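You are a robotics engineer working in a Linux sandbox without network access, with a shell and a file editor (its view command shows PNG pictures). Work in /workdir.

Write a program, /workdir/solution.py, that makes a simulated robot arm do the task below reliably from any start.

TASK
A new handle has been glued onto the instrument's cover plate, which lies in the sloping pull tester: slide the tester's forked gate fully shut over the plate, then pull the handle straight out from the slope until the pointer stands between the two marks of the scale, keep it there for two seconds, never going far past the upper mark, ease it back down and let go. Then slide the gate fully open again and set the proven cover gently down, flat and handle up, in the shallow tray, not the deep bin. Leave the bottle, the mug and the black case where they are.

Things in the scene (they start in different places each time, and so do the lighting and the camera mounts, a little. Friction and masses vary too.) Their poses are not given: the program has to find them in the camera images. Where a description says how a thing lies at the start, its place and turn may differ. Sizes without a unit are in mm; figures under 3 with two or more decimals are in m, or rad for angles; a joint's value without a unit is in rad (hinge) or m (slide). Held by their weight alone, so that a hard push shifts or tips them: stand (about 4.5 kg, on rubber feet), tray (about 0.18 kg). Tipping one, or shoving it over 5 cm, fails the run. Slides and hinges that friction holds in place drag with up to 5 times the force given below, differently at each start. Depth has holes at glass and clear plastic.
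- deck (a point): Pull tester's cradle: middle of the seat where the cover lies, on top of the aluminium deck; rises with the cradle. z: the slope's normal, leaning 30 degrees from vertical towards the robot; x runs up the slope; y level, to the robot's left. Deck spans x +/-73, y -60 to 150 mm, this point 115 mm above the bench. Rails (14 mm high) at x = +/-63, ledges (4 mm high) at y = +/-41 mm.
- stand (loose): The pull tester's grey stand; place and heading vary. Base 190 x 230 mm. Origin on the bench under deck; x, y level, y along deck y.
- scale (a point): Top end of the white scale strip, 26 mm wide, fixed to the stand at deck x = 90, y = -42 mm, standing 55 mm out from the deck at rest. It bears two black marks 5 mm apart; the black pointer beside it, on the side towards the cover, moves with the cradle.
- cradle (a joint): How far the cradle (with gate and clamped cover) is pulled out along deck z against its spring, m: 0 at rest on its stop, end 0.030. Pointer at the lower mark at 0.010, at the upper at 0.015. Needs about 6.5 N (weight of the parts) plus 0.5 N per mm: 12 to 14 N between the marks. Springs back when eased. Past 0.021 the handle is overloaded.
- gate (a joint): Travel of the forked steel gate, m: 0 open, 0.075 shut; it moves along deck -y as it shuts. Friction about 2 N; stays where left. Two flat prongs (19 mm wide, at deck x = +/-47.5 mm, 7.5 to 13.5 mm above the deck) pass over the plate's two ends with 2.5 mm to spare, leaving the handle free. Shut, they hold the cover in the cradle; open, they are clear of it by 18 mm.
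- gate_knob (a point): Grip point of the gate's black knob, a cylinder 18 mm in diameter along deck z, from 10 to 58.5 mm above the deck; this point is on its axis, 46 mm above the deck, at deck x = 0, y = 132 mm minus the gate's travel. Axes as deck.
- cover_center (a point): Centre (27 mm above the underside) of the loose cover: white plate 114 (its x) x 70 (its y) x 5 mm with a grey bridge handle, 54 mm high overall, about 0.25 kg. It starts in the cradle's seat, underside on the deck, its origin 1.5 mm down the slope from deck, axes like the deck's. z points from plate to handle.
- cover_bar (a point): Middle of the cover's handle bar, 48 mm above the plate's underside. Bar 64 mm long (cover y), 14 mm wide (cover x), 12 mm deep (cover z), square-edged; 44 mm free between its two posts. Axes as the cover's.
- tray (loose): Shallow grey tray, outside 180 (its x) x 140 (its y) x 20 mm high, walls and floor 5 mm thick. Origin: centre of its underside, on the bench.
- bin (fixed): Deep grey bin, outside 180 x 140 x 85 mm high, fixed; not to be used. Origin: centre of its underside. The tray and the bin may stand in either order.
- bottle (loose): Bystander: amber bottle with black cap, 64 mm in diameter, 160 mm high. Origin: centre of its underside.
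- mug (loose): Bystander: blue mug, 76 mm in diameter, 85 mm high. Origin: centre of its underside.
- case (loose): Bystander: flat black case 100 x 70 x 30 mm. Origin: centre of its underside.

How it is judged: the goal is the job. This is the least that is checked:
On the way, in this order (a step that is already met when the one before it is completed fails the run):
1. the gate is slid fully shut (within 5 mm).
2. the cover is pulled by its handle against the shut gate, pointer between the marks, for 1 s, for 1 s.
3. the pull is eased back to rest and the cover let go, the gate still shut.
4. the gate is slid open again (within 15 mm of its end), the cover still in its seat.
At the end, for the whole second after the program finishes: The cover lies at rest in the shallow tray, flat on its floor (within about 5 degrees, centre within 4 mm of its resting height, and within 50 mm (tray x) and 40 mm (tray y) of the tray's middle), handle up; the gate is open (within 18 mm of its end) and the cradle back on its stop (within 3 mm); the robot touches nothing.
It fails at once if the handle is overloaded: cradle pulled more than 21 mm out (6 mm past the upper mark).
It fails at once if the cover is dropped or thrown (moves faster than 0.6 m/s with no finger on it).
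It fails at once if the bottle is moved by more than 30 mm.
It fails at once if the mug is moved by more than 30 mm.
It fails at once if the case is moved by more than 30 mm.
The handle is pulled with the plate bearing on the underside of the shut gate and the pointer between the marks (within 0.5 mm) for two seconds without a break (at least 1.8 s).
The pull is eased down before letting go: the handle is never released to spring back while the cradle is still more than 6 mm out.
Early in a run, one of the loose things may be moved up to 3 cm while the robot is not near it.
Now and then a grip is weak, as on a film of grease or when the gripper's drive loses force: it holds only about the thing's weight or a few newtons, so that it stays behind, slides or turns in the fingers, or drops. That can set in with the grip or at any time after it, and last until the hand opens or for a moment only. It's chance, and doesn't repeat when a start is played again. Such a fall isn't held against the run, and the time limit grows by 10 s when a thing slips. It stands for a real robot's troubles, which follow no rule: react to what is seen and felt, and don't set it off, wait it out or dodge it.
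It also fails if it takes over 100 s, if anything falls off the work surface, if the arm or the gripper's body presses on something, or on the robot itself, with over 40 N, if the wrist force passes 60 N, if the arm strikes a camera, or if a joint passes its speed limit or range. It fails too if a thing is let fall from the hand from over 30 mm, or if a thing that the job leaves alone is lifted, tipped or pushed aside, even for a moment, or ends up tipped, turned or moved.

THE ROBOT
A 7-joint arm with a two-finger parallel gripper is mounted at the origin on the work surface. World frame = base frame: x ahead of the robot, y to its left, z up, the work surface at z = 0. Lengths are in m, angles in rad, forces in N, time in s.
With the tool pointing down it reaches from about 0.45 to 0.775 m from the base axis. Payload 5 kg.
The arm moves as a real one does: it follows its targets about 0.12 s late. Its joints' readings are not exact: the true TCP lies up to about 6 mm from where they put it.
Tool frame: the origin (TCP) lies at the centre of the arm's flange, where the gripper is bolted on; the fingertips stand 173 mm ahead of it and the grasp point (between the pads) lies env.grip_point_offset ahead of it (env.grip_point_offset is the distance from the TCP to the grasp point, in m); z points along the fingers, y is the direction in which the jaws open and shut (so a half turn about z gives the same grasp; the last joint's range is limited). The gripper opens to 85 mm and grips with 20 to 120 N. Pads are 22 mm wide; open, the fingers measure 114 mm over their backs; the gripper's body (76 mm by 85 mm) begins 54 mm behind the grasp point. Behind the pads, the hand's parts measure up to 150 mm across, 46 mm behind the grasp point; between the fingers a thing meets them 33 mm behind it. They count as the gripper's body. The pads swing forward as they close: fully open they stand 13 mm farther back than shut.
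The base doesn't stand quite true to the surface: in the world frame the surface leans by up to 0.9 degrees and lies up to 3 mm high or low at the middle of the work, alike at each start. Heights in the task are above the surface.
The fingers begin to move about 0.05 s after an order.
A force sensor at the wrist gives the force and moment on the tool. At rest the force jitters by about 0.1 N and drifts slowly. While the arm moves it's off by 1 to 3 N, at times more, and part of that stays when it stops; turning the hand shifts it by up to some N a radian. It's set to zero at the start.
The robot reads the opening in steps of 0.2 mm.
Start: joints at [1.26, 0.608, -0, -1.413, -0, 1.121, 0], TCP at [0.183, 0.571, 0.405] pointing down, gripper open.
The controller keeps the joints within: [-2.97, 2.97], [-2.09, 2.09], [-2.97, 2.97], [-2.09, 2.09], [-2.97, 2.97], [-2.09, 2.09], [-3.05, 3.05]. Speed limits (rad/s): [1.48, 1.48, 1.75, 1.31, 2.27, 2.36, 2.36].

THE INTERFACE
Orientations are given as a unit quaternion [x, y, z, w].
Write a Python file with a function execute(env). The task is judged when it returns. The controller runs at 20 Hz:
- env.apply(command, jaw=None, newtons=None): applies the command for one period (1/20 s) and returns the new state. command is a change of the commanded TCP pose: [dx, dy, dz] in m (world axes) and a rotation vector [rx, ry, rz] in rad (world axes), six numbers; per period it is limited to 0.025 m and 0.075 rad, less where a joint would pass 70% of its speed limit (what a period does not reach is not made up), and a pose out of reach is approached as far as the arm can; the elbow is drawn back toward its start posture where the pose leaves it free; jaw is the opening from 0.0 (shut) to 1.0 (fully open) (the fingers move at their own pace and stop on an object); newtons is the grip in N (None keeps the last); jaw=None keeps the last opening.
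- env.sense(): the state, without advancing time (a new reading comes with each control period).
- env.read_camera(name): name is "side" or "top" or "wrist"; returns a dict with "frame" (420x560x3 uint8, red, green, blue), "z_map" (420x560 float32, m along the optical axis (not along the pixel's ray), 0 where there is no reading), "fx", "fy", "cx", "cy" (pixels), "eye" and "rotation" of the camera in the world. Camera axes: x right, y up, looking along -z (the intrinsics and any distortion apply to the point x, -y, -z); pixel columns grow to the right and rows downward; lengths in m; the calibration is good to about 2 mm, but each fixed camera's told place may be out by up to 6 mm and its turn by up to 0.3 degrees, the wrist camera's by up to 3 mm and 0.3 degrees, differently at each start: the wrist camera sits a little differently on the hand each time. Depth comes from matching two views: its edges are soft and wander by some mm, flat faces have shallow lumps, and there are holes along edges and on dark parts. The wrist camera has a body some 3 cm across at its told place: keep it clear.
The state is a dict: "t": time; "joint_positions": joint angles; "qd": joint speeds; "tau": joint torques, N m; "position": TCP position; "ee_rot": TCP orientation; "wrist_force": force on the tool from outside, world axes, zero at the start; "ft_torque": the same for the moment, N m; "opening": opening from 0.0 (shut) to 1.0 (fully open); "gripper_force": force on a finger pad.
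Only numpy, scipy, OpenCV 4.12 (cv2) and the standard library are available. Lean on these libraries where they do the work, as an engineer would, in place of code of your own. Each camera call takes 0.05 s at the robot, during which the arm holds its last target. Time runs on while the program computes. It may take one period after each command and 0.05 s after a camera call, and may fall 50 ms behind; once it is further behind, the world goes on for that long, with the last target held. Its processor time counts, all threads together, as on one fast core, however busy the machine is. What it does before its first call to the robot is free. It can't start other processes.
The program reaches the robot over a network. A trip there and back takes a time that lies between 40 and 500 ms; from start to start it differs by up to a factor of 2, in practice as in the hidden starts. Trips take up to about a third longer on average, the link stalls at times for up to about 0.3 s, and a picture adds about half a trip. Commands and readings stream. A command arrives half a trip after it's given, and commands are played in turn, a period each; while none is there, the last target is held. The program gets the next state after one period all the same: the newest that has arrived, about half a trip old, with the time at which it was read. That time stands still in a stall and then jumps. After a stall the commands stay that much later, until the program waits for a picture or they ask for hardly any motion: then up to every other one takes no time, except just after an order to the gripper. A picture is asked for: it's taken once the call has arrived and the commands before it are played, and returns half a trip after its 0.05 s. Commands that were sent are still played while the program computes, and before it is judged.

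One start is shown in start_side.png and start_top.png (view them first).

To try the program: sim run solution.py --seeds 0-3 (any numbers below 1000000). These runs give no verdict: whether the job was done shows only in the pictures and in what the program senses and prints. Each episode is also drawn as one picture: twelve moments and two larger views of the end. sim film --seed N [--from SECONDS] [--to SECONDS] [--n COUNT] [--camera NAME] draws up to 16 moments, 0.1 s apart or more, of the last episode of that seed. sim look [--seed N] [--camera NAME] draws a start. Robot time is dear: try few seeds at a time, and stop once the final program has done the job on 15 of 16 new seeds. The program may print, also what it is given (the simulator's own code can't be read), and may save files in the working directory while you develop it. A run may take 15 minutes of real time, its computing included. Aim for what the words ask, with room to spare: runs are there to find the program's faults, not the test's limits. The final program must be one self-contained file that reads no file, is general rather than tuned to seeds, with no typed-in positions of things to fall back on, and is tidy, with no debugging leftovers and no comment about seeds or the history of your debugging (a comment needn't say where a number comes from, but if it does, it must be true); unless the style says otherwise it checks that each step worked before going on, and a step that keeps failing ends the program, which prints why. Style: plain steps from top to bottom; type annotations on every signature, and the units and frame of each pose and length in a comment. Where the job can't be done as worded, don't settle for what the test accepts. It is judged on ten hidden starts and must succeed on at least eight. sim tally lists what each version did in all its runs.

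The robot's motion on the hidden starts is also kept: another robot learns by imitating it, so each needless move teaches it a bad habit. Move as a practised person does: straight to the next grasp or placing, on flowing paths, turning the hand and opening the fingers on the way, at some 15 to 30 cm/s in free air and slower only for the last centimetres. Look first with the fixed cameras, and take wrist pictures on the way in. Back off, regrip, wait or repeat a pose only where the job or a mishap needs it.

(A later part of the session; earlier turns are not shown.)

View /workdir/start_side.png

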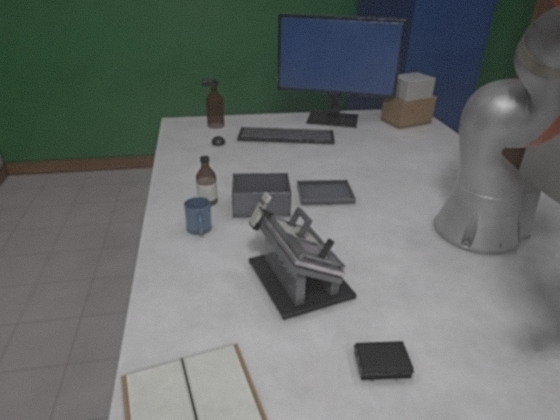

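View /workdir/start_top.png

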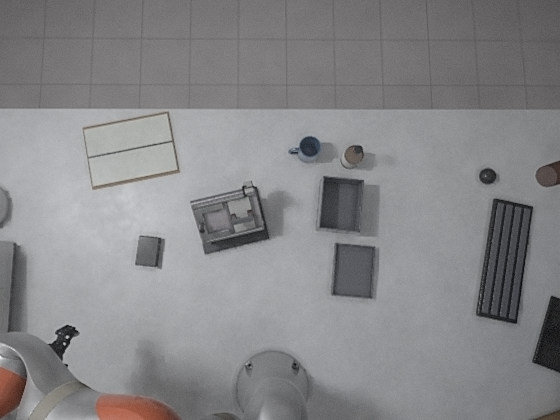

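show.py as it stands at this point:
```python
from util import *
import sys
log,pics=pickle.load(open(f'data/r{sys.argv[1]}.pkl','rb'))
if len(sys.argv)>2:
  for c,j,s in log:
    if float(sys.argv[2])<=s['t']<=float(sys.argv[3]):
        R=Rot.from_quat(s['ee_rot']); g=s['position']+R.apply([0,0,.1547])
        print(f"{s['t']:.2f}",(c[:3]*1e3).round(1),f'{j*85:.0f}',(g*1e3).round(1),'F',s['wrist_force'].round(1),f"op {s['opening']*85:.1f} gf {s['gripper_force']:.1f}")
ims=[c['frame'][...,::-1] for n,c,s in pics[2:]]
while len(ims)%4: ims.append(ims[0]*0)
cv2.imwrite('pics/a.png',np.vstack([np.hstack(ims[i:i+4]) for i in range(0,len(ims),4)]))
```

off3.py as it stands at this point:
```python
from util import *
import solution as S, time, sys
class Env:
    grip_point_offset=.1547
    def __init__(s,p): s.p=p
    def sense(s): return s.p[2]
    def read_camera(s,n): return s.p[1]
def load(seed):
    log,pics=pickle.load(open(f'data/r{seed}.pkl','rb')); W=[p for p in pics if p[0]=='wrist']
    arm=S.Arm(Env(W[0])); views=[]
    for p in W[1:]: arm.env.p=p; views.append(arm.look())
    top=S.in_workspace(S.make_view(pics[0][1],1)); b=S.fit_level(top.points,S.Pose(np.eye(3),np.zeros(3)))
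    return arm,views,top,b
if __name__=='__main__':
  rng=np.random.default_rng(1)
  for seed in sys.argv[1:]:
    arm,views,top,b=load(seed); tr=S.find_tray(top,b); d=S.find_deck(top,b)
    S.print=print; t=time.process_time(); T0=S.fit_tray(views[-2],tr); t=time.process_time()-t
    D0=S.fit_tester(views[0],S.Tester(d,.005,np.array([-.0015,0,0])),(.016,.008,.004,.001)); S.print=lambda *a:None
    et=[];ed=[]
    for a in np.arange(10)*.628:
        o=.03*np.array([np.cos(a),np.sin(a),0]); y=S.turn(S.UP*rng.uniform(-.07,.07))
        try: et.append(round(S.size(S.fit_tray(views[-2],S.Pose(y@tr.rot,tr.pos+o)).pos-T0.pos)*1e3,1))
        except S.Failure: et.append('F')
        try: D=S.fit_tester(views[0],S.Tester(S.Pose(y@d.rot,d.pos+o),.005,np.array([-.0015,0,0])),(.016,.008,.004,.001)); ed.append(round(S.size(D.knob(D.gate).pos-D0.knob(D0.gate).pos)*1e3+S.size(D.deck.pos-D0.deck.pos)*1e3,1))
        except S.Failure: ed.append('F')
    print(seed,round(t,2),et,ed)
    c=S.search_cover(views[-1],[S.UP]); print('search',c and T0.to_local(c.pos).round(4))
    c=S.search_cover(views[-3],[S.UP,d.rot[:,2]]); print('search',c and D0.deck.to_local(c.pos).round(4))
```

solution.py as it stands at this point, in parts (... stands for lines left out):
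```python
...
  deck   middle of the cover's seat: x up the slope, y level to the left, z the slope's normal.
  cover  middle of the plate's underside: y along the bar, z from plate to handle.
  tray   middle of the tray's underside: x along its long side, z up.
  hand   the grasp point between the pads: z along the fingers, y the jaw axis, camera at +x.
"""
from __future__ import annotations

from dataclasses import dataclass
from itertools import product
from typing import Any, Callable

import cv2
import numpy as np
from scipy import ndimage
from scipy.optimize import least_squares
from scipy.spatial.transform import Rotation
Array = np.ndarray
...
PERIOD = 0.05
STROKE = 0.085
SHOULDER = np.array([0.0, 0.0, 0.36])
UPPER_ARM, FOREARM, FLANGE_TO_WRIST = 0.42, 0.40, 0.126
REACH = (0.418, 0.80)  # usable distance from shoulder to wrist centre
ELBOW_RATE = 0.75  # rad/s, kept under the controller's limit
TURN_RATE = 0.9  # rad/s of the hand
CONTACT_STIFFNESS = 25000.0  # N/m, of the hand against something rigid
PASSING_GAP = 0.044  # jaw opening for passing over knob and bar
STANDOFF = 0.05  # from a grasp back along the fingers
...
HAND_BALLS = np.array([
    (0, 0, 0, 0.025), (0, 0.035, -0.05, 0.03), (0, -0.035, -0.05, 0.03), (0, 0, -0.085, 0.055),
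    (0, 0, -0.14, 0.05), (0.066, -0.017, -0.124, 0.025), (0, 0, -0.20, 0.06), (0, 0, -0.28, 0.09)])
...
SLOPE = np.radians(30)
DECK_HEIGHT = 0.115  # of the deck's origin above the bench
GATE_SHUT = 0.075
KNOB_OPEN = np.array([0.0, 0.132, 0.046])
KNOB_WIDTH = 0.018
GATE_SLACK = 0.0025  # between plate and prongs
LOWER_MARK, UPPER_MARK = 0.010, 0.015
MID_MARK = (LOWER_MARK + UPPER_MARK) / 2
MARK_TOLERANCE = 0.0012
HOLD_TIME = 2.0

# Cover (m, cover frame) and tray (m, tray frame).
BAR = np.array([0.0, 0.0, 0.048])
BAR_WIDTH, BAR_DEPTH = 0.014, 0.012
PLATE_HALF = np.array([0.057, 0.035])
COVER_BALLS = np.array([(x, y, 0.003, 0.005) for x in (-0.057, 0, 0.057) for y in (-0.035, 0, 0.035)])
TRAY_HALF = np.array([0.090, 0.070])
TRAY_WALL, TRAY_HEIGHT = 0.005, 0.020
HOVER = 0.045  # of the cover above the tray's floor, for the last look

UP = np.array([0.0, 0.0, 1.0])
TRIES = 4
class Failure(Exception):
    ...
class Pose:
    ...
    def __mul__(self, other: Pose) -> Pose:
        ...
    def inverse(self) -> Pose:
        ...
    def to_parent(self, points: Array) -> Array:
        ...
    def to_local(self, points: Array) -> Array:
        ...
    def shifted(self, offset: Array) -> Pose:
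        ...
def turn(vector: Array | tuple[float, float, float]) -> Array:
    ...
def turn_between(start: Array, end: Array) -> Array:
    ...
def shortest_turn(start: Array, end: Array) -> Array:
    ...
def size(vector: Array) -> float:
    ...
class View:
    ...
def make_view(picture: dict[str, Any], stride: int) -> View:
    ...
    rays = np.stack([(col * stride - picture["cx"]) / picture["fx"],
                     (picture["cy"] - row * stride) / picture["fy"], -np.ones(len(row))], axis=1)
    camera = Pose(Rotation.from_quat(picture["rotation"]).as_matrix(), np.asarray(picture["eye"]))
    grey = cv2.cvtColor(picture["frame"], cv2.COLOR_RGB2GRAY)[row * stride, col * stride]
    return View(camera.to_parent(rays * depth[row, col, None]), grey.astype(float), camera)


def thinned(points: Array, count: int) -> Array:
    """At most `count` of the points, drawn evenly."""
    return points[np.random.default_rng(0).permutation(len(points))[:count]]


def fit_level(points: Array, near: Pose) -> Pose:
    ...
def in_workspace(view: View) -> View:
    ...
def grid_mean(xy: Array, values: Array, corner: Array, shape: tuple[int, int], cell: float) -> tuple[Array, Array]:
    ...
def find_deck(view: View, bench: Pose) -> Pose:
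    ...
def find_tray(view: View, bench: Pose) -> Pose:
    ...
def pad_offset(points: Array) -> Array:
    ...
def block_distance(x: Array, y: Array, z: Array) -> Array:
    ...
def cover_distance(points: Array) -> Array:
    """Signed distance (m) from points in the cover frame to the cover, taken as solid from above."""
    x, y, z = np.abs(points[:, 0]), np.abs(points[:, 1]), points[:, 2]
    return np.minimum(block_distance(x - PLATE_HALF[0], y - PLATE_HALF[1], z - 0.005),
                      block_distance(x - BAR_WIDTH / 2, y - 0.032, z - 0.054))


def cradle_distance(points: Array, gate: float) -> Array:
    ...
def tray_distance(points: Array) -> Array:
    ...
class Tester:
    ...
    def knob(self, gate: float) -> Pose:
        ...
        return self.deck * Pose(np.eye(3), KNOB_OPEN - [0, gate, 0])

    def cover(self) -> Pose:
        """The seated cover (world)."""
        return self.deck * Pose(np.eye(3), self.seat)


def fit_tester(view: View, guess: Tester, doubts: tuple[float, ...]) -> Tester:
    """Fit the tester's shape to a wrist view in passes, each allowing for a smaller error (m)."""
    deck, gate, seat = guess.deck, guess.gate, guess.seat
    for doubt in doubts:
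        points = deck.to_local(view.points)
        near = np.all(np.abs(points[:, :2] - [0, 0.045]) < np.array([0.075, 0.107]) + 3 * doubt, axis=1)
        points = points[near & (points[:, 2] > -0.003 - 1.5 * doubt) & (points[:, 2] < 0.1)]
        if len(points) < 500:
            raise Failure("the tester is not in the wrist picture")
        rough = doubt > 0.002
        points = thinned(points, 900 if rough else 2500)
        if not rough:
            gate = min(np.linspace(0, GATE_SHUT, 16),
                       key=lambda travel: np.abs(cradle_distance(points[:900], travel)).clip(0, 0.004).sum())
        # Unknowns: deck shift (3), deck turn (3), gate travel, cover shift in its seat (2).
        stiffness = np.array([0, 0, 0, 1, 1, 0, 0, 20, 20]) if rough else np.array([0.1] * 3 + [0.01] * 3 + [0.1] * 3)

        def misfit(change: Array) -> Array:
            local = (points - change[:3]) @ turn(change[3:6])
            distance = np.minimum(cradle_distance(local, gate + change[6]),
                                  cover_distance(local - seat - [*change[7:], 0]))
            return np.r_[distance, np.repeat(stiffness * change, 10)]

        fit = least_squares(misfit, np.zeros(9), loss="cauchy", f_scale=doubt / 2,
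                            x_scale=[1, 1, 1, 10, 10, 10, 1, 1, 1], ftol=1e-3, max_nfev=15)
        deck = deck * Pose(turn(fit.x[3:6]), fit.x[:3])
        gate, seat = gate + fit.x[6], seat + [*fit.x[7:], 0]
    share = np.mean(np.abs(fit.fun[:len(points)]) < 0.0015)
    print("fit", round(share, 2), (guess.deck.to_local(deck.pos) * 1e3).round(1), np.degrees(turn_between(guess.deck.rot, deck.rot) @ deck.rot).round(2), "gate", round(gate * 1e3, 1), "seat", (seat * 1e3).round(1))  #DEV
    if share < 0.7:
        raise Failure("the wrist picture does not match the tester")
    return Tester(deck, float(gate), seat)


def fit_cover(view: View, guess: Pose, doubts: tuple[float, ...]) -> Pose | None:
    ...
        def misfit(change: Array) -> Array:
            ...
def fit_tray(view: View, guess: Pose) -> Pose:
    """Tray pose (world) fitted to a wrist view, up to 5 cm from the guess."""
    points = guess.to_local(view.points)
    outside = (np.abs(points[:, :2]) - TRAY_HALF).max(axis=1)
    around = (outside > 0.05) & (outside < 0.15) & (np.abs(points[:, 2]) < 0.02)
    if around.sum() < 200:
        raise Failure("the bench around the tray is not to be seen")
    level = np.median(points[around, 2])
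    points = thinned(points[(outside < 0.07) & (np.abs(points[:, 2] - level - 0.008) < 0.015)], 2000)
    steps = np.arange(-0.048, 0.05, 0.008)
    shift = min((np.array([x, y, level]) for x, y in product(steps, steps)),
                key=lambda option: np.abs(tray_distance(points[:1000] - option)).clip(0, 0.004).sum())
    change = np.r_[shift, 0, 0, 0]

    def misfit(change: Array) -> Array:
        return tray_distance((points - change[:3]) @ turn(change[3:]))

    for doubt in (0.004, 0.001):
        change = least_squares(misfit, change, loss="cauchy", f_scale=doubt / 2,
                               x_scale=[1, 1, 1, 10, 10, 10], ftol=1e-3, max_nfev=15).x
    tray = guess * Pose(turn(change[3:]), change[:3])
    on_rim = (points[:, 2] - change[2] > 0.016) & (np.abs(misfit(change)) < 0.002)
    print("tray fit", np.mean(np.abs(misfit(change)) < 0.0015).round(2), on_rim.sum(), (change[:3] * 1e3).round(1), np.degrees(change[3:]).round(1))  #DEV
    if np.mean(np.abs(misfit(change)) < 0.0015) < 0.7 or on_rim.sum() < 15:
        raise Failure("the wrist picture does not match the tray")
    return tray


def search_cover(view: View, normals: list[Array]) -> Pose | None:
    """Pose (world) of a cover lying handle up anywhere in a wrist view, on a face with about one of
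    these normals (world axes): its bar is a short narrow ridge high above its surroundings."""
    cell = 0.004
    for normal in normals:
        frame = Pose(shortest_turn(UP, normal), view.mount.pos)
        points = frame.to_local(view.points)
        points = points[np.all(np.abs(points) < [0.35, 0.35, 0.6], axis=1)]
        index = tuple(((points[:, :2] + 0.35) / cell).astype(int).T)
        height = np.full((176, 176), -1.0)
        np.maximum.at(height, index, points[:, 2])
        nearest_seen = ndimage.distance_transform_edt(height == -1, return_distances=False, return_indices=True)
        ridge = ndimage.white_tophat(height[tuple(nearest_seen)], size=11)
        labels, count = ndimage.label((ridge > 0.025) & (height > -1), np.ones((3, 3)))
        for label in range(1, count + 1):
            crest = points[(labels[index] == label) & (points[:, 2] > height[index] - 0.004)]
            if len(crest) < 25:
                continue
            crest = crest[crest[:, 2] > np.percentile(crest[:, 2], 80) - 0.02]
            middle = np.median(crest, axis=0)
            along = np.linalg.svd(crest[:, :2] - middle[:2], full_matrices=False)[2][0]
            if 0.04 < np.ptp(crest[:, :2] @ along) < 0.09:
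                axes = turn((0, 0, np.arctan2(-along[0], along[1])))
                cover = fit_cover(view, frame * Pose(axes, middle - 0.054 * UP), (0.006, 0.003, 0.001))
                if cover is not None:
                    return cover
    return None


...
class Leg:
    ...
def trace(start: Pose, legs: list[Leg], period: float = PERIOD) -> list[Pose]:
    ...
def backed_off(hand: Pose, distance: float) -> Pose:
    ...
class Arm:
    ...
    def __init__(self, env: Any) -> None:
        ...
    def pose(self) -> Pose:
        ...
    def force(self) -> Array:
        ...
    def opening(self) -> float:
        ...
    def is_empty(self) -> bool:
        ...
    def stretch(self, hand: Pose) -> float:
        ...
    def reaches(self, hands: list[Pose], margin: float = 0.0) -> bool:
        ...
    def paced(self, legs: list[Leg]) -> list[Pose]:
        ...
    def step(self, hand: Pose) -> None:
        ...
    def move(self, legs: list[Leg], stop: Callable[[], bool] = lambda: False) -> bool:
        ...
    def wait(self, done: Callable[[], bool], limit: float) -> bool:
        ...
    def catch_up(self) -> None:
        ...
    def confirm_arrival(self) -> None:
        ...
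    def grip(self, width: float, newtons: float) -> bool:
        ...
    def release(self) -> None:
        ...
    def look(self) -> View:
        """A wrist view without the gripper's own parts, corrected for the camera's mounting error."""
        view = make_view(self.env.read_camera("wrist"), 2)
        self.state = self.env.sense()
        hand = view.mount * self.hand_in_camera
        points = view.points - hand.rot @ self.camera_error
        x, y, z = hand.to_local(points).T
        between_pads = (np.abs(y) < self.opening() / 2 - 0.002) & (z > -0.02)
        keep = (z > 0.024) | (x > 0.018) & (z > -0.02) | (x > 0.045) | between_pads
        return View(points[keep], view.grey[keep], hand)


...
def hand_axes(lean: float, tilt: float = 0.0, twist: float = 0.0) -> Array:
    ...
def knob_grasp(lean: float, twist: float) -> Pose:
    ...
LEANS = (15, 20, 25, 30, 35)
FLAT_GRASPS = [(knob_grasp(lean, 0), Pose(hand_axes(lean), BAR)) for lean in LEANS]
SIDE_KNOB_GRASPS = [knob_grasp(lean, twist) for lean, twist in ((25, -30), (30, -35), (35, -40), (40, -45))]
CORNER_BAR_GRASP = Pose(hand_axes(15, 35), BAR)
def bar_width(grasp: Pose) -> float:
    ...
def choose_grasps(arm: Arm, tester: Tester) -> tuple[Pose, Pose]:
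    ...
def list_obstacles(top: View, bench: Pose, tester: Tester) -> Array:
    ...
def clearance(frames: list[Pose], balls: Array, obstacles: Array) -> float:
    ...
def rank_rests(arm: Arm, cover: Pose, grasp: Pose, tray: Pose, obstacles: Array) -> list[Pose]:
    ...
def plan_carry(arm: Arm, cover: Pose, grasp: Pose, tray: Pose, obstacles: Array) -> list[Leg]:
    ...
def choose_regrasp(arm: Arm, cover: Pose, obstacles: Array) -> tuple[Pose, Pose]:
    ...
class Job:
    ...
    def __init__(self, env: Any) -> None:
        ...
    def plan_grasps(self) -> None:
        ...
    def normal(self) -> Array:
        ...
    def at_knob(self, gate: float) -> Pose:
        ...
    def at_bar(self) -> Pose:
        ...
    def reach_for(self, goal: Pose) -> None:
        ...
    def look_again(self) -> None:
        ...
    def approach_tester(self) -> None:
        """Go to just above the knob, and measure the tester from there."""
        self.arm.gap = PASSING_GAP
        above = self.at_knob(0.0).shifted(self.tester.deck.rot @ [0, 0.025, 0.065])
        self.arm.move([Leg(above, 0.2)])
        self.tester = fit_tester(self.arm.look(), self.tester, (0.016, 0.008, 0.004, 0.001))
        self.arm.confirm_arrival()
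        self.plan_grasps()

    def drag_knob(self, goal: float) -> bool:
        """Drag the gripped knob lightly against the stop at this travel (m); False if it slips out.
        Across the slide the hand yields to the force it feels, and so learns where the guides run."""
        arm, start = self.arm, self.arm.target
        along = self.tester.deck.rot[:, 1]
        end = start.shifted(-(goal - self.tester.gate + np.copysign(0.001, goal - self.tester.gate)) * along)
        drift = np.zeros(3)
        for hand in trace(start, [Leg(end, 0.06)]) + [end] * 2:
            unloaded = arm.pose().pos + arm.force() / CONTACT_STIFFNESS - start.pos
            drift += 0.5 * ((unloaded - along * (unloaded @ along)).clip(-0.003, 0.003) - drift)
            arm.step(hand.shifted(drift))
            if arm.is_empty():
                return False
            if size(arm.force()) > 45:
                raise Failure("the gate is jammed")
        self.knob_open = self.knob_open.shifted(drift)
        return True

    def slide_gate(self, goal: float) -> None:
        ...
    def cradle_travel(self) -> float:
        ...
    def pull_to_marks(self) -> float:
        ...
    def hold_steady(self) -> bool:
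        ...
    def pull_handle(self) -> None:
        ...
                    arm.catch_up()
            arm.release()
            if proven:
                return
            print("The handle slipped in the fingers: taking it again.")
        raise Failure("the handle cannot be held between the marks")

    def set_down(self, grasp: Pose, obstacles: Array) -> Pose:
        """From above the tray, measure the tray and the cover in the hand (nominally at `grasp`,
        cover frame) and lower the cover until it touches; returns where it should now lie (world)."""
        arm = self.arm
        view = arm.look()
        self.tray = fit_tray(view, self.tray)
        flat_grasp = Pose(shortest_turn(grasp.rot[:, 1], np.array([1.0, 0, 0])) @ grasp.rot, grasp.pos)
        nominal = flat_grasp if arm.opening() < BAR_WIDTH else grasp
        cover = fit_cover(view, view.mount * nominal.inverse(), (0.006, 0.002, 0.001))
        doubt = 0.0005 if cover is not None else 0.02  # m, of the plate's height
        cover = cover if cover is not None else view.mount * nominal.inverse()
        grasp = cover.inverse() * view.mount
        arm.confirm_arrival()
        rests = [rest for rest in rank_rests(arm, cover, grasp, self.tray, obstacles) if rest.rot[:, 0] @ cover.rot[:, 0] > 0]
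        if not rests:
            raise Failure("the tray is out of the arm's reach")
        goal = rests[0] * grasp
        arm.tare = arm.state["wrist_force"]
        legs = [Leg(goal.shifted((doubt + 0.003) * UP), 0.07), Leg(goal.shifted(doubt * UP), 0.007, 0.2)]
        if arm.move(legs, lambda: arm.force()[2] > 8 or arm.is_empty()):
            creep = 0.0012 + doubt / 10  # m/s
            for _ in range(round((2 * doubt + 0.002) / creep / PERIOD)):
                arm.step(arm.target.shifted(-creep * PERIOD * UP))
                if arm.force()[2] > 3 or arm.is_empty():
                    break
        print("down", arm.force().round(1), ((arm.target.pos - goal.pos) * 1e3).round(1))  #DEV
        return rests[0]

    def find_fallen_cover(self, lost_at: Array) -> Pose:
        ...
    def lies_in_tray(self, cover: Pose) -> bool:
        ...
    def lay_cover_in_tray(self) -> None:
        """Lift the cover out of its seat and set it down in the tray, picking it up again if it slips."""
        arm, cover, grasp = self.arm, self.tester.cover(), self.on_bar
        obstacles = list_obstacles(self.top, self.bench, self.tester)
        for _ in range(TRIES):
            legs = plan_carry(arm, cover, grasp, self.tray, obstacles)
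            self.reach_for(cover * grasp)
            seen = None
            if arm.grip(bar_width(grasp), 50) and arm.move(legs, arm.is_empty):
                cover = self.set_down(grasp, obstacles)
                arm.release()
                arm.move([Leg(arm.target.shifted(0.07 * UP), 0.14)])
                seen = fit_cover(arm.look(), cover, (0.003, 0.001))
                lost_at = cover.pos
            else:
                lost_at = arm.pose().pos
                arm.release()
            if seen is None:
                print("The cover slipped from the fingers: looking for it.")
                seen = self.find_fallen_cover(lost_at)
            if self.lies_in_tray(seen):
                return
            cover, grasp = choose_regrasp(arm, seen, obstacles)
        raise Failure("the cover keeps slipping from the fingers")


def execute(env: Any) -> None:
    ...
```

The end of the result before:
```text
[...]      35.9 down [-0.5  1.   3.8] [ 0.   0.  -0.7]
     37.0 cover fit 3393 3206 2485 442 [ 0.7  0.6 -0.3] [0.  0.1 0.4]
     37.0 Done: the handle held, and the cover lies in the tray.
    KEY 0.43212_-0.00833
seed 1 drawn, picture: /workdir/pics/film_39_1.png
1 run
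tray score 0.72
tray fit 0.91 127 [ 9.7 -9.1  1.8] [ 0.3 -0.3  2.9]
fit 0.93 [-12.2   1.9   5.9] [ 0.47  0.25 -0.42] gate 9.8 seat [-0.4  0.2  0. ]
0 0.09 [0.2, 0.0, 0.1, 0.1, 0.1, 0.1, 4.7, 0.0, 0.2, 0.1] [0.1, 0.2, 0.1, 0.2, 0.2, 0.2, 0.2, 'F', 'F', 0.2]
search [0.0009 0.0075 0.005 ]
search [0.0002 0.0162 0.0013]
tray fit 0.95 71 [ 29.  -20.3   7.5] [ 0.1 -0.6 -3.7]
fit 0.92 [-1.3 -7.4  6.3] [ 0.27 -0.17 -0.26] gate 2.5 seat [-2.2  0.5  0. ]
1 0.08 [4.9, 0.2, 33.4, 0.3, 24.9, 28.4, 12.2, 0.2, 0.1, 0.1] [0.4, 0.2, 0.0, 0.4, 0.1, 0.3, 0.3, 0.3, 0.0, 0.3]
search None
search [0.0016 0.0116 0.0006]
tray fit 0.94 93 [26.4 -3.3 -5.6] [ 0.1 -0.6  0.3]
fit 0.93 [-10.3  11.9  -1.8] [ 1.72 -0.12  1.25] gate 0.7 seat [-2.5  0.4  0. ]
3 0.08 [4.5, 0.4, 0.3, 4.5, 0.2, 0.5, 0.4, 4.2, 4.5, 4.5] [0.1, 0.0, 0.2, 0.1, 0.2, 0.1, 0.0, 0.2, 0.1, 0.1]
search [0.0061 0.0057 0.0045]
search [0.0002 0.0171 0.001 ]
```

```bash
cd /workdir; python3 show.py 1 4.7 5.6; echo; python3 show.py 1 16.5 17.6; echo;  python3 show.py 1 21.7 22.8; echo; python3 show.py 1 26.9 27.9
```

View /workdir/pics/a.png

```text
4.73 [ 0.3 -1.2  0. ] 0 [443.8 216.7 159.1] F [-4.2  8.4  6.5] op 16.9 gf 27.3
4.78 [ 0.2 -0.6  0. ] 0 [444.5 214.  159.1] F [-4.3  8.   5.5] op 16.9 gf 27.2
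4.83 [ 0.  -0.1  0. ] 0 [445.1 211.1 159.1] F [-4.1  8.6  4.4] op 16.9 gf 27.1
4.88 [0. 0. 0.] 0 [445.8 208.4 159.1] F [-4.   7.9  4.2] op 16.9 gf 27.1
4.93 [0. 0. 0.] 0 [446.3 206.7 159.1] F [-4.1  8.1  3.8] op 16.9 gf 27.1
4.98 [0. 0. 0.] 44 [446.5 205.5 159.1] F [-3.7  7.7  3.7] op 16.9 gf 27.0
5.03 [0. 0. 0.] 44 [446.7 204.8 159.1] F [-3.5  8.2  2.9] op 16.9 gf 27.0
5.08 [0. 0. 0.] 44 [446.8 204.4 159.2] F [-3.7  8.7  2.4] op 16.9 gf 26.9
5.12 [0. 0. 0.] 44 [446.8 204.3 159.2] F [-3.5  8.5  2.2] op 16.9 gf 26.9
5.16 [0. 0. 0.] 44 [446.8 204.1 159.2] F [ 0.2 -0.7  0.6] op 20.5 gf 0.0
5.22 [0. 0. 0.] 44 [446.8 203.6 159.1] F [-0.2  0.4  0.4] op 28.9 gf 0.0
5.28 [-0.5  0.4  1.4] 44 [446.8 203.5 159.1] F [-0.1  0.5  0.5] op 37.7 gf 0.0
5.33 [-1.5  1.2  3.9] 44 [446.8 203.5 159.1] F [-0.3  0.6  0.4] op 43.8 gf 0.0
5.38 [-2.3  1.9  6. ] 44 [446.8 203.5 159.1] F [-0.2  0.5  0.4] op 44.1 gf 0.0
5.43 [-2.8  2.3  7.4] 44 [446.8 203.5 159.2] F [ 0.1  0.4 -0.2] op 44.1 gf 0.0
5.49 [-3.   2.5  7.8] 44 [446.4 203.7 160. ] F [ 0.5  0.  -1. ] op 44.1 gf 0.0
5.53 [-2.5  2.   7.4] 44 [445.9 204.1 161.3] F [ 0.8 -0.3 -0.9] op 44.1 gf 0.0
5.58 [-1.5  1.1  6.2] 44 [444.3 205.4 165.5] F [ 1.1 -0.  -1.7] op 44.1 gf 0.0

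16.52 [-0.7  2.9 -0. ] 0 [435.8 250.8 159.9] F [ 3.  -8.5 -4.6] op 16.9 gf 25.6
16.57 [-0.6  2.5 -0. ] 0 [434.9 254.4 160. ] F [ 2.9 -8.2 -4.3] op 16.9 gf 25.6
16.62 [-0.5  2.  -0. ] 0 [433.8 259.1 160. ] F [ 3.5 -8.2 -3.5] op 16.9 gf 25.6
16.68 [-0.3  1.4 -0. ] 0 [432.9 262.9 160. ] F [ 3.3 -8.2 -3.4] op 16.9 gf 25.6
16.72 [-0.2  0.9 -0. ] 0 [432.2 265.8 160. ] F [ 3.2 -7.8 -3.6] op 16.9 gf 25.7
16.75 [-0.1  0.3 -0. ] 0 [431.7 267.9 160. ] F [ 3.1 -7.7 -2.9] op 16.9 gf 25.7
16.82 [-0. -0. -0.] 0 [430.8 271.9 160. ] F [ 3.5 -7.4 -3.3] op 16.9 gf 25.7
16.88 [-0. -0. -0.] 0 [430.3 274.  160. ] F [ 3.4 -7.5 -2.7] op 16.9 gf 25.8
16.93 [-0. -0. -0.] 0 [429.9 275.6 160. ] F [ 4.  -7.8 -1.9] op 16.9 gf 25.8
16.98 [0. 0. 0.] 44 [429.6 276.6 160. ] F [ 3.3 -7.9 -1.5] op 16.9 gf 25.8
17.02 [0. 0. 0.] 44 [429.5 277.1 160. ] F [ 3.9 -7.9 -1.3] op 16.9 gf 25.8
17.07 [0. 0. 0.] 44 [429.5 277.4 160. ] F [ 3.8 -7.9 -0.8] op 16.9 gf 25.9
17.12 [0. 0. 0.] 44 [429.4 277.6 160. ] F [ 4.1 -7.9 -0.3] op 16.9 gf 25.9
17.18 [0. 0. 0.] 44 [429.4 278.  159.9] F [0.2 0.6 0.1] op 22.8 gf 0.0
17.22 [-0.5  0.4  1.4] 44 [429.3 278.3 159.9] F [-0.2  0.5  0.1] op 28.9 gf 0.0
17.27 [-1.5  1.2  3.9] 44 [429.3 278.4 159.9] F [-0.2  0.2  0.3] op 36.4 gf 0.0
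17.32 [-2.3  1.9  6. ] 44 [429.3 278.4 159.9] F [-0.2  0.2  0.2] op 43.6 gf 0.0
17.38 [-2.8  2.3  7.4] 44 [429.3 278.4 160. ] F [-0.1 -0.  -0.3] op 43.9 gf 0.0
17.43 [-3.   2.5  7.8] 44 [429.1 278.6 160.4] F [-0.  -0.3 -1.3] op 44.1 gf 0.0
17.48 [-2.5  1.8  7.4] 44 [428.4 279.  162.1] F [ 1.  -0.6 -1.5] op 44.1 gf 0.0
17.52 [-1.3  0.4  6.2] 44 [427.  280.1 165.5] F [ 0.8 -0.1 -1.5] op 44.1 gf 0.0
17.57 [ 0.1 -1.2  4.2] 44 [425.1 281.7 170.7] F [ 0.1 -0.1 -1.3] op 44.1 gf 0.0

21.73 [0. 0. 0.] 0 [430.2 274.  160.2] F [-0.2 -0.1  0.5] op 29.5 gf 0.0
21.77 [0. 0. 0.] 0 [430.2 273.9 160. ] F [-0.2  0.2  0.3] op 24.5 gf 0.0
21.83 [0. 0. 0.] 0 [429.8 274.1 159.7] F [ 1.1  2.  -3.9] op 16.6 gf 41.0
21.88 [-0.5  1.3 -0.2] 0 [430.1 274.1 159.7] F [-4.1  2.5 -3.5] op 16.6 gf 41.3
21.93 [-0.6  2.4 -0. ] 0 [430.1 274.1 159.7] F [-4.2  2.5 -3. ] op 16.6 gf 41.3
21.98 [-0.2  0.7 -0. ] 0 [430.1 274.1 159.7] F [-4.4  2.4 -2.8] op 16.6 gf 41.4
22.03 [-0. -0. -0.] 0 [430.  274.1 159.7] F [-3.9  1.2 -2.9] op 16.6 gf 41.3
22.09 [-0. -0. -0.] 0 [429.8 274.4 159.7] F [ 1.6 -7.2 -3.9] op 16.6 gf 40.9
22.13 [0. 0. 0.] 44 [429.6 275.  159.6] F [ 3.3 -8.3 -4.1] op 16.6 gf 40.7
22.18 [0. 0. 0.] 44 [429.4 275.7 159.6] F [  7.1 -15.5  -5. ] op 16.6 gf 40.4
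22.23 [0. 0. 0.] 44 [429.2 276.2 159.6] F [  6.2 -15.2  -3.5] op 16.6 gf 40.6
22.28 [0. 0. 0.] 44 [429.1 276.6 159.6] F [  7.1 -16.2  -5.3] op 17.0 gf 22.7
22.33 [0. 0. 0.] 44 [429.  277.7 159.6] F [-0.3  0.9  0.9] op 23.6 gf 0.0
22.38 [-0.5  0.4  1.4] 44 [429.  278.2 159.6] F [-0.3  0.3  0.5] op 29.7 gf 0.0
22.43 [-1.5  1.2  3.9] 44 [429.  278.3 159.6] F [-0.1  0.2  0.3] op 37.2 gf 0.0
22.48 [-2.3  1.9  6. ] 44 [429.  278.3 159.6] F [-0.1  0.3  0.4] op 43.4 gf 0.0
22.52 [-2.8  2.3  7.4] 44 [428.9 278.3 159.7] F [-0.  -0.   0.1] op 43.9 gf 0.0
22.57 [-3.   2.5  7.8] 44 [428.7 278.5 160.1] F [ 0.6  0.2 -0.6] op 44.1 gf 0.0
22.63 [-2.5  1.8  7.4] 44 [427.9 279.1 162.2] F [ 0.1 -0.9 -0.9] op 44.1 gf 0.0
22.68 [-1.3  0.4  6.2] 44 [426.4 280.2 166. ] F [ 1.1 -1.2 -0.5] op 44.1 gf 0.0
22.73 [ 0.1 -1.3  4.2] 44 [424.8 281.6 170.4] F [ 0.9 -1.6 -0.6] op 44.1 gf 0.0
22.77 [ 1.6 -3.   1.7] 44 [422.4 283.7 176.9] F [0.8 0.1 0.8] op 44.1 gf 0.0

26.93 [0. 0. 0.] 0 [430.1 273.  159.7] F [-0.1  0.3  0.4] op 23.3 gf 0.0
26.99 [0. 0. 0.] 0 [429.7 273.1 159.4] F [ 2.1  2.4 -3.9] op 16.1 gf 54.5
27.04 [-0.5  1.3 -0.2] 0 [429.9 273.1 159.4] F [-3.7  2.6 -4. ] op 16.1 gf 54.4
27.08 [-0.7  2.7 -0. ] 0 [429.9 273.1 159.4] F [-3.7  2.5 -3.7] op 16.1 gf 54.4
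27.14 [-0.3  1.3 -0. ] 0 [429.9 273.1 159.4] F [-3.9  2.5 -3.5] op 16.1 gf 54.4
27.19 [-0. -0. -0.] 0 [429.9 273.1 159.4] F [-4.   2.4 -3.3] op 16.1 gf 54.5
27.24 [-0. -0. -0.] 0 [429.9 273.1 159.4] F [-4.   2.3 -3.2] op 16.1 gf 54.5
27.29 [0. 0. 0.] 44 [429.8 273.2 159.4] F [-2.1 -1.1 -3.6] op 16.1 gf 54.4
27.34 [0. 0. 0.] 44 [429.6 273.7 159.3] F [ 3.4 -9.5 -5. ] op 16.1 gf 53.9
27.39 [0. 0. 0.] 44 [429.3 274.6 159.3] F [  7.6 -17.6  -5.6] op 16.1 gf 53.8
27.44 [0. 0. 0.] 44 [429.  275.5 159.3] F [  4.7 -14.6  -3.9] op 16.1 gf 54.1
27.47 [0. 0. 0.] 44 [428.9 275.9 159.3] F [  5.8 -15.6  -6.3] op 16.7 gf 33.7
27.54 [0. 0. 0.] 44 [428.7 277.8 159.3] F [-0.   0.6  0.5] op 26.9 gf 0.0
27.59 [-0.5  0.4  1.4] 44 [428.7 278.2 159.3] F [-0.2  0.4  0.4] op 34.4 gf 0.0
27.63 [-1.5  1.2  3.9] 44 [428.6 278.2 159.3] F [-0.2  0.2  0.4] op 40.5 gf 0.0
27.69 [-2.3  1.9  6. ] 44 [428.6 278.3 159.4] F [-0.2  0.2  0.4] op 43.9 gf 0.0
27.74 [-2.8  2.3  7.4] 44 [428.6 278.3 159.4] F [-0.2  0.2  0.4] op 44.1 gf 0.0
27.79 [-3.   2.5  7.8] 44 [428.5 278.4 159.6] F [-0.2 -0.  -0. ] op 44.1 gf 0.0
27.84 [-2.5  1.8  7.4] 44 [428.  278.7 160.7] F [ 0.3 -0.1 -0.7] op 44.1 gf 0.0
27.89 [-1.3  0.4  6.2] 44 [426.9 279.5 163.6] F [ 0.4 -0.1 -1.7] op 44.1 gf 0.0
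```

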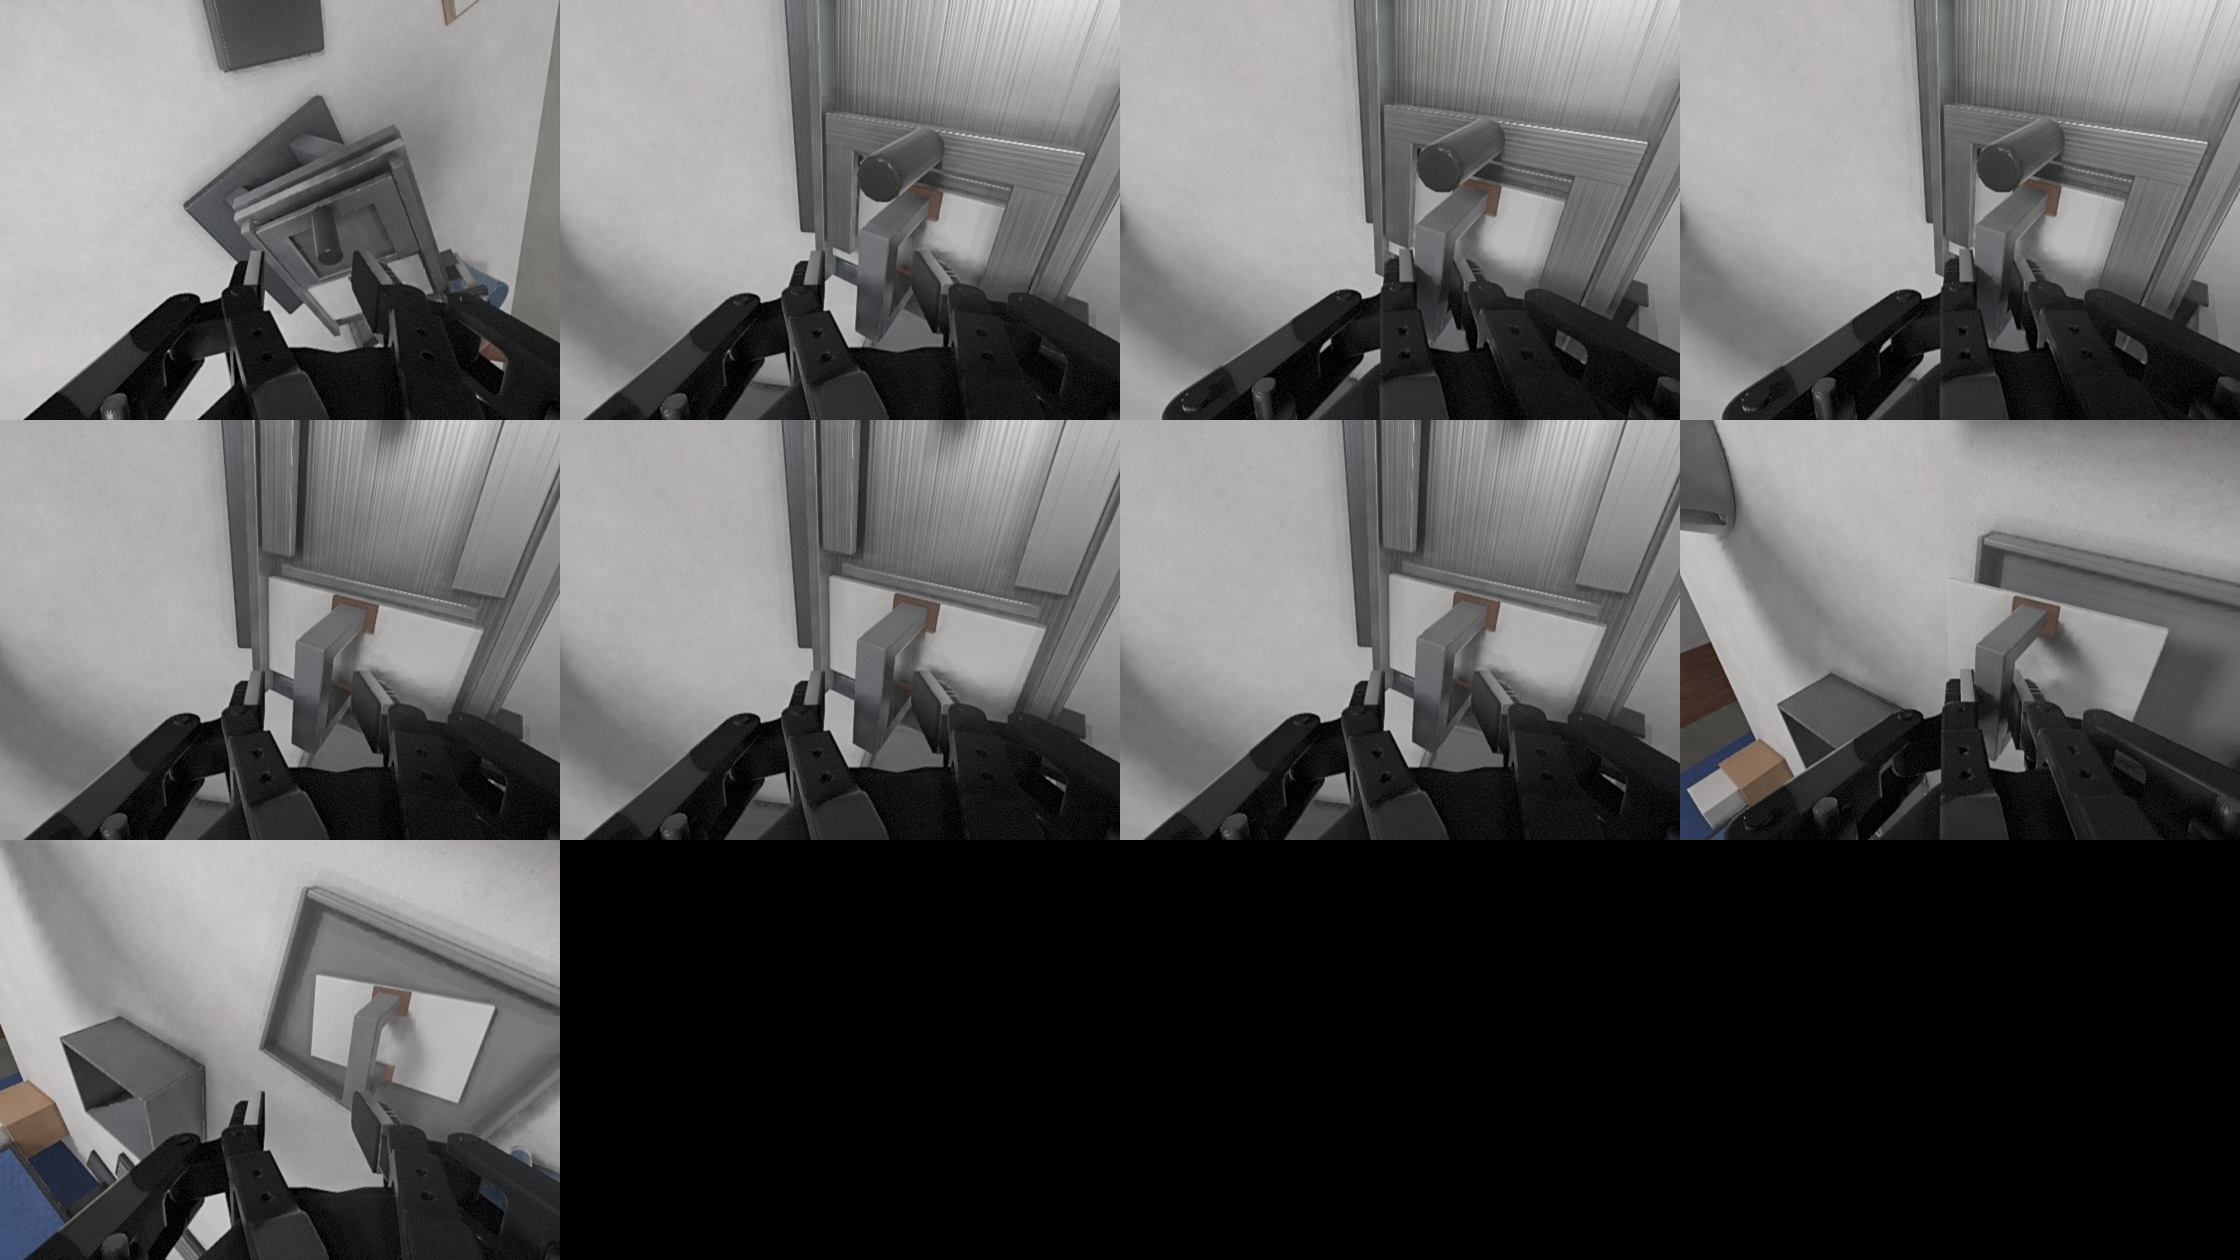

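```bash
cd /workdir; python3 - <<'E'
s=open('solution.py').read()
def rep(a,b):
    global s
    assert s.count(a)==1,a
    s=s.replace(a,b)
rep('''def thinned''','''def without_smear(picture: dict[str, Any]) -> dict[str, Any]:
    """The picture without the depth that is smeared across steps, where it runs almost along the rays."""
    depth = picture["z_map"]
    rise = np.hypot(cv2.Sobel(depth, cv2.CV_32F, 1, 0), cv2.Sobel(depth, cv2.CV_32F, 0, 1)) / 8
    return {**picture, "z_map": np.where(rise * picture["fx"] < 2.5 * depth, depth, 0)}


def thinned''')
rep('make_view(self.env.read_camera("wrist"), 2)','make_view(without_smear(self.env.read_camera("wrist")), 2)')
rep('''        if not rough:
            gate = min(np.linspace(0, GATE_SHUT, 16),
                       key=lambda travel: np.abs(cradle_distance(points[:900], travel)).clip(0, 0.004).sum())
''','''        if not rough:
            gate = scan_gate(points)
''')
rep('''def fit_tester''','''def scan_gate(points: Array) -> float:
    """The gate travel (m) that best explains these points (m, deck frame)."""
    def misfit(gate: float, sample: Array) -> float:
        return np.abs(cradle_distance(sample, gate)).clip(0, 0.004).sum()

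    rough = min(np.linspace(0, GATE_SHUT, 16), key=lambda gate: misfit(gate, points[:900]))
    return float(min(rough + np.arange(-4, 5) * 0.001, key=lambda gate: misfit(gate, points)))


def scan_deck(view: View, guess: Pose) -> Pose:
    """The deck pose (world), up to 5 cm from the guess, that explains most of a wrist view."""
    points = guess.to_local(view.points)
    points = thinned(points[np.all(np.abs(points - [0, 0.045, 0.02]) < [0.12, 0.15, 0.06], axis=1)], 500)
    if len(points) < 500:
        raise Failure("the tester is not in the wrist picture")
    steps = np.arange(-0.05, 0.051, 0.01)
    level = np.median(points[:, 2]) - 0.005
    shift = min((np.array([x, y, level]) for x, y in product(steps, steps)),
                key=lambda option: np.abs(cradle_distance(points - option, 0.005)).clip(0, 0.015).sum())
    return guess * Pose(np.eye(3), shift)


def fit_tester''')
rep('''        self.tester = fit_tester(self.arm.look(), self.tester, (0.016, 0.008, 0.004, 0.001))
''','''        view = self.arm.look()
        guess = replace(self.tester, deck=scan_deck(view, self.tester.deck))
        self.tester = fit_tester(view, guess, (0.008, 0.004, 0.001))
''')
rep("import dataclass","import dataclass, replace")
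rep("np.copysign(0.001,","np.copysign(0.002,")
rep("+ [end] * 2","+ [end] * 3")
rep('''            if 0.04 < np.ptp(crest[:, :2] @ along) < 0.09:
''','''            along *= np.copysign(1, along @ (frame.rot.T @ view.mount.rot)[:2, 0])
            reach = (crest - middle)[:, :2] @ along
            if 0.035 < np.ptp(reach) < 0.09:
                # The fingers may hide the far end of the bar, so measure from the camera's end.
                middle[:2] += (reach.max() - BAR_LENGTH / 2) * along
''')
rep("BAR_WIDTH, BAR_DEPTH = 0.014, 0.012","BAR_WIDTH, BAR_LENGTH, BAR_DEPTH = 0.014, 0.064, 0.012")
rep("y - 0.032, z - 0.054","y - BAR_LENGTH / 2, z - 0.054")
rep('''        obstacles = list_obstacles(self.top, self.bench, self.tester)
''','''        obstacles = list_obstacles(self.top, self.bench, self.tester)
        self.update_tray()
''')
rep('''    def set_down''','''    def update_tray(self) -> None:
        """Look for the tray again from above, as it may have been moved; keep its place if the arm hides it."""
        with suppress(Failure):
            tray = find_tray(in_workspace(make_view(self.arm.env.read_camera("top"), 1)), self.bench)
            if size(tray.pos - self.tray.pos) < 0.05:
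                print("tray moved", (self.tray.to_local(tray.pos) * 1e3).round())  #DEV
                self.tray = tray

    def set_down''')
rep("from dataclasses","from contextlib import suppress\nfrom dataclasses")
rep("up to 5 cm from the guess.\"\"\"\n    points = guess.to_local(view.points)\n    outside","up to 4 cm from the guess.\"\"\"\n    points = guess.to_local(view.points)\n    outside")
rep("steps = np.arange(-0.048, 0.05, 0.008)","steps = np.arange(-0.036, 0.037, 0.006)")
open('solution.py','w').write(s)
s=open('off3.py').read()
s=s.replace("S.Tester(S.Pose(y@d.rot,d.pos+o),.005,np.array([-.0015,0,0])),(.016,.008","S.Tester(S.scan_deck(views[0],S.Pose(y@d.rot,d.pos+o)),.005,np.array([-.0015,0,0])),(.008").replace("tr.pos+o)","T0.pos+o)")
s=s.replace("    print(seed,round","    D=D0;S.print=print\n    for v in [views[1]]+views[4:-2]: D=S.fit_tester(v,D,(.001,))\n    S.print=lambda *a:None\n    print(seed,round")
open('off3.py','w').write(s)
E
OPENBLAS_NUM_THREADS=1 python3 off3.py 0 1 3
```

```text
tray score 0.72
tray fit 0.94 93 [ 9.7 -9.3  1.7] [ 0.3 -0.3  2.8]
fit 0.97 [-12.3   1.8   5.9] [ 0.47  0.25 -0.56] gate 9.7 seat [-1.5  0.2  0. ]
fit 0.97 [1.5 0.  1.5] [-0.06 -0.16 -0.2 ] gate 76.0 seat [-1.4 -0.7  0. ]
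fit 0.97 [ 0.3 -1.3 -0. ] [-0.03  0.    0.14] gate -2.2 seat [-1.7  0.4  0. ]
0 0.09 [0.1, 0.1, 0.2, 0.2, 0.1, 0.2, 0.1, 0.1, 0.1, 0.1] [0.1, 0.3, 0.1, 0.3, 0.2, 0.2, 0.1, 0.2, 0.1, 0.2]
search [-0.0006  0.0054  0.0051]
search [0.0003 0.0125 0.0014]
tray fit 0.96 53 [ 18.7 -19.8   7.3] [ 0.1 -0.6 -3.5]
fit 0.97 [-1.8 -7.3  6.2] [ 0.31 -0.18 -0.42] gate 2.4 seat [-1.4  0.7  0. ]
fit 0.96 [ 3.3 -1.5  1.3] [-0.22 -0.32  0.17] gate 75.1 seat [-2.1 -0.8  0. ]
fit 0.95 [-0.2 -0.8 -0. ] [-0.01  0.03 -0.06] gate -1.7 seat [-1.7  0.1  0. ]
fit 0.95 [ 0.2  0.6 -0.1] [-0.07  0.02  0.04] gate -1.3 seat [-2.   0.5  0. ]
fit 0.95 [ 0.2  1.6 -0.2] [-0.12  0.01 -0.35] gate -1.9 seat [-1.8  0.7  0. ]
1 0.12 [14.5, 10.6, 10.2, 8.8, 9.0, 3.4, 10.6, 10.7, 10.5, 10.9] [0.3, 0.2, 0.2, 0.1, 0.1, 0.3, 0.0, 0.1, 0.0, 0.2]
search [0.0122 0.0119 0.0047]
search [0.002  0.0116 0.0007]
tray fit 0.96 65 [30.8 -3.6 -5.6] [ 0.  -0.6  0.8]
fit 0.98 [-10.7  11.9  -1.8] [ 1.74 -0.12  1.06] gate 0.7 seat [-1.2  0.1  0. ]
fit 0.98 [ 1.8 -0.8  1.4] [-0.12 -0.21 -0.15] gate 75.6 seat [-1.1 -0.5  0. ]
fit 0.97 [ 0.4 -1.  -0. ] [-0.03 -0.02  0.28] gate -1.8 seat [-1.6  0.6  0. ]
3 0.11 [0.6, 0.2, 0.3, 0.0, 5.0, 4.8, 0.3, 2.4, 0.1, 0.2] [0.0, 0.3, 0.1, 0.2, 0.2, 0.1, 0.0, 0.1, 0.3, 0.2]
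search [0.003  0.0067 0.0045]
search [0.0007 0.0104 0.0013]
```

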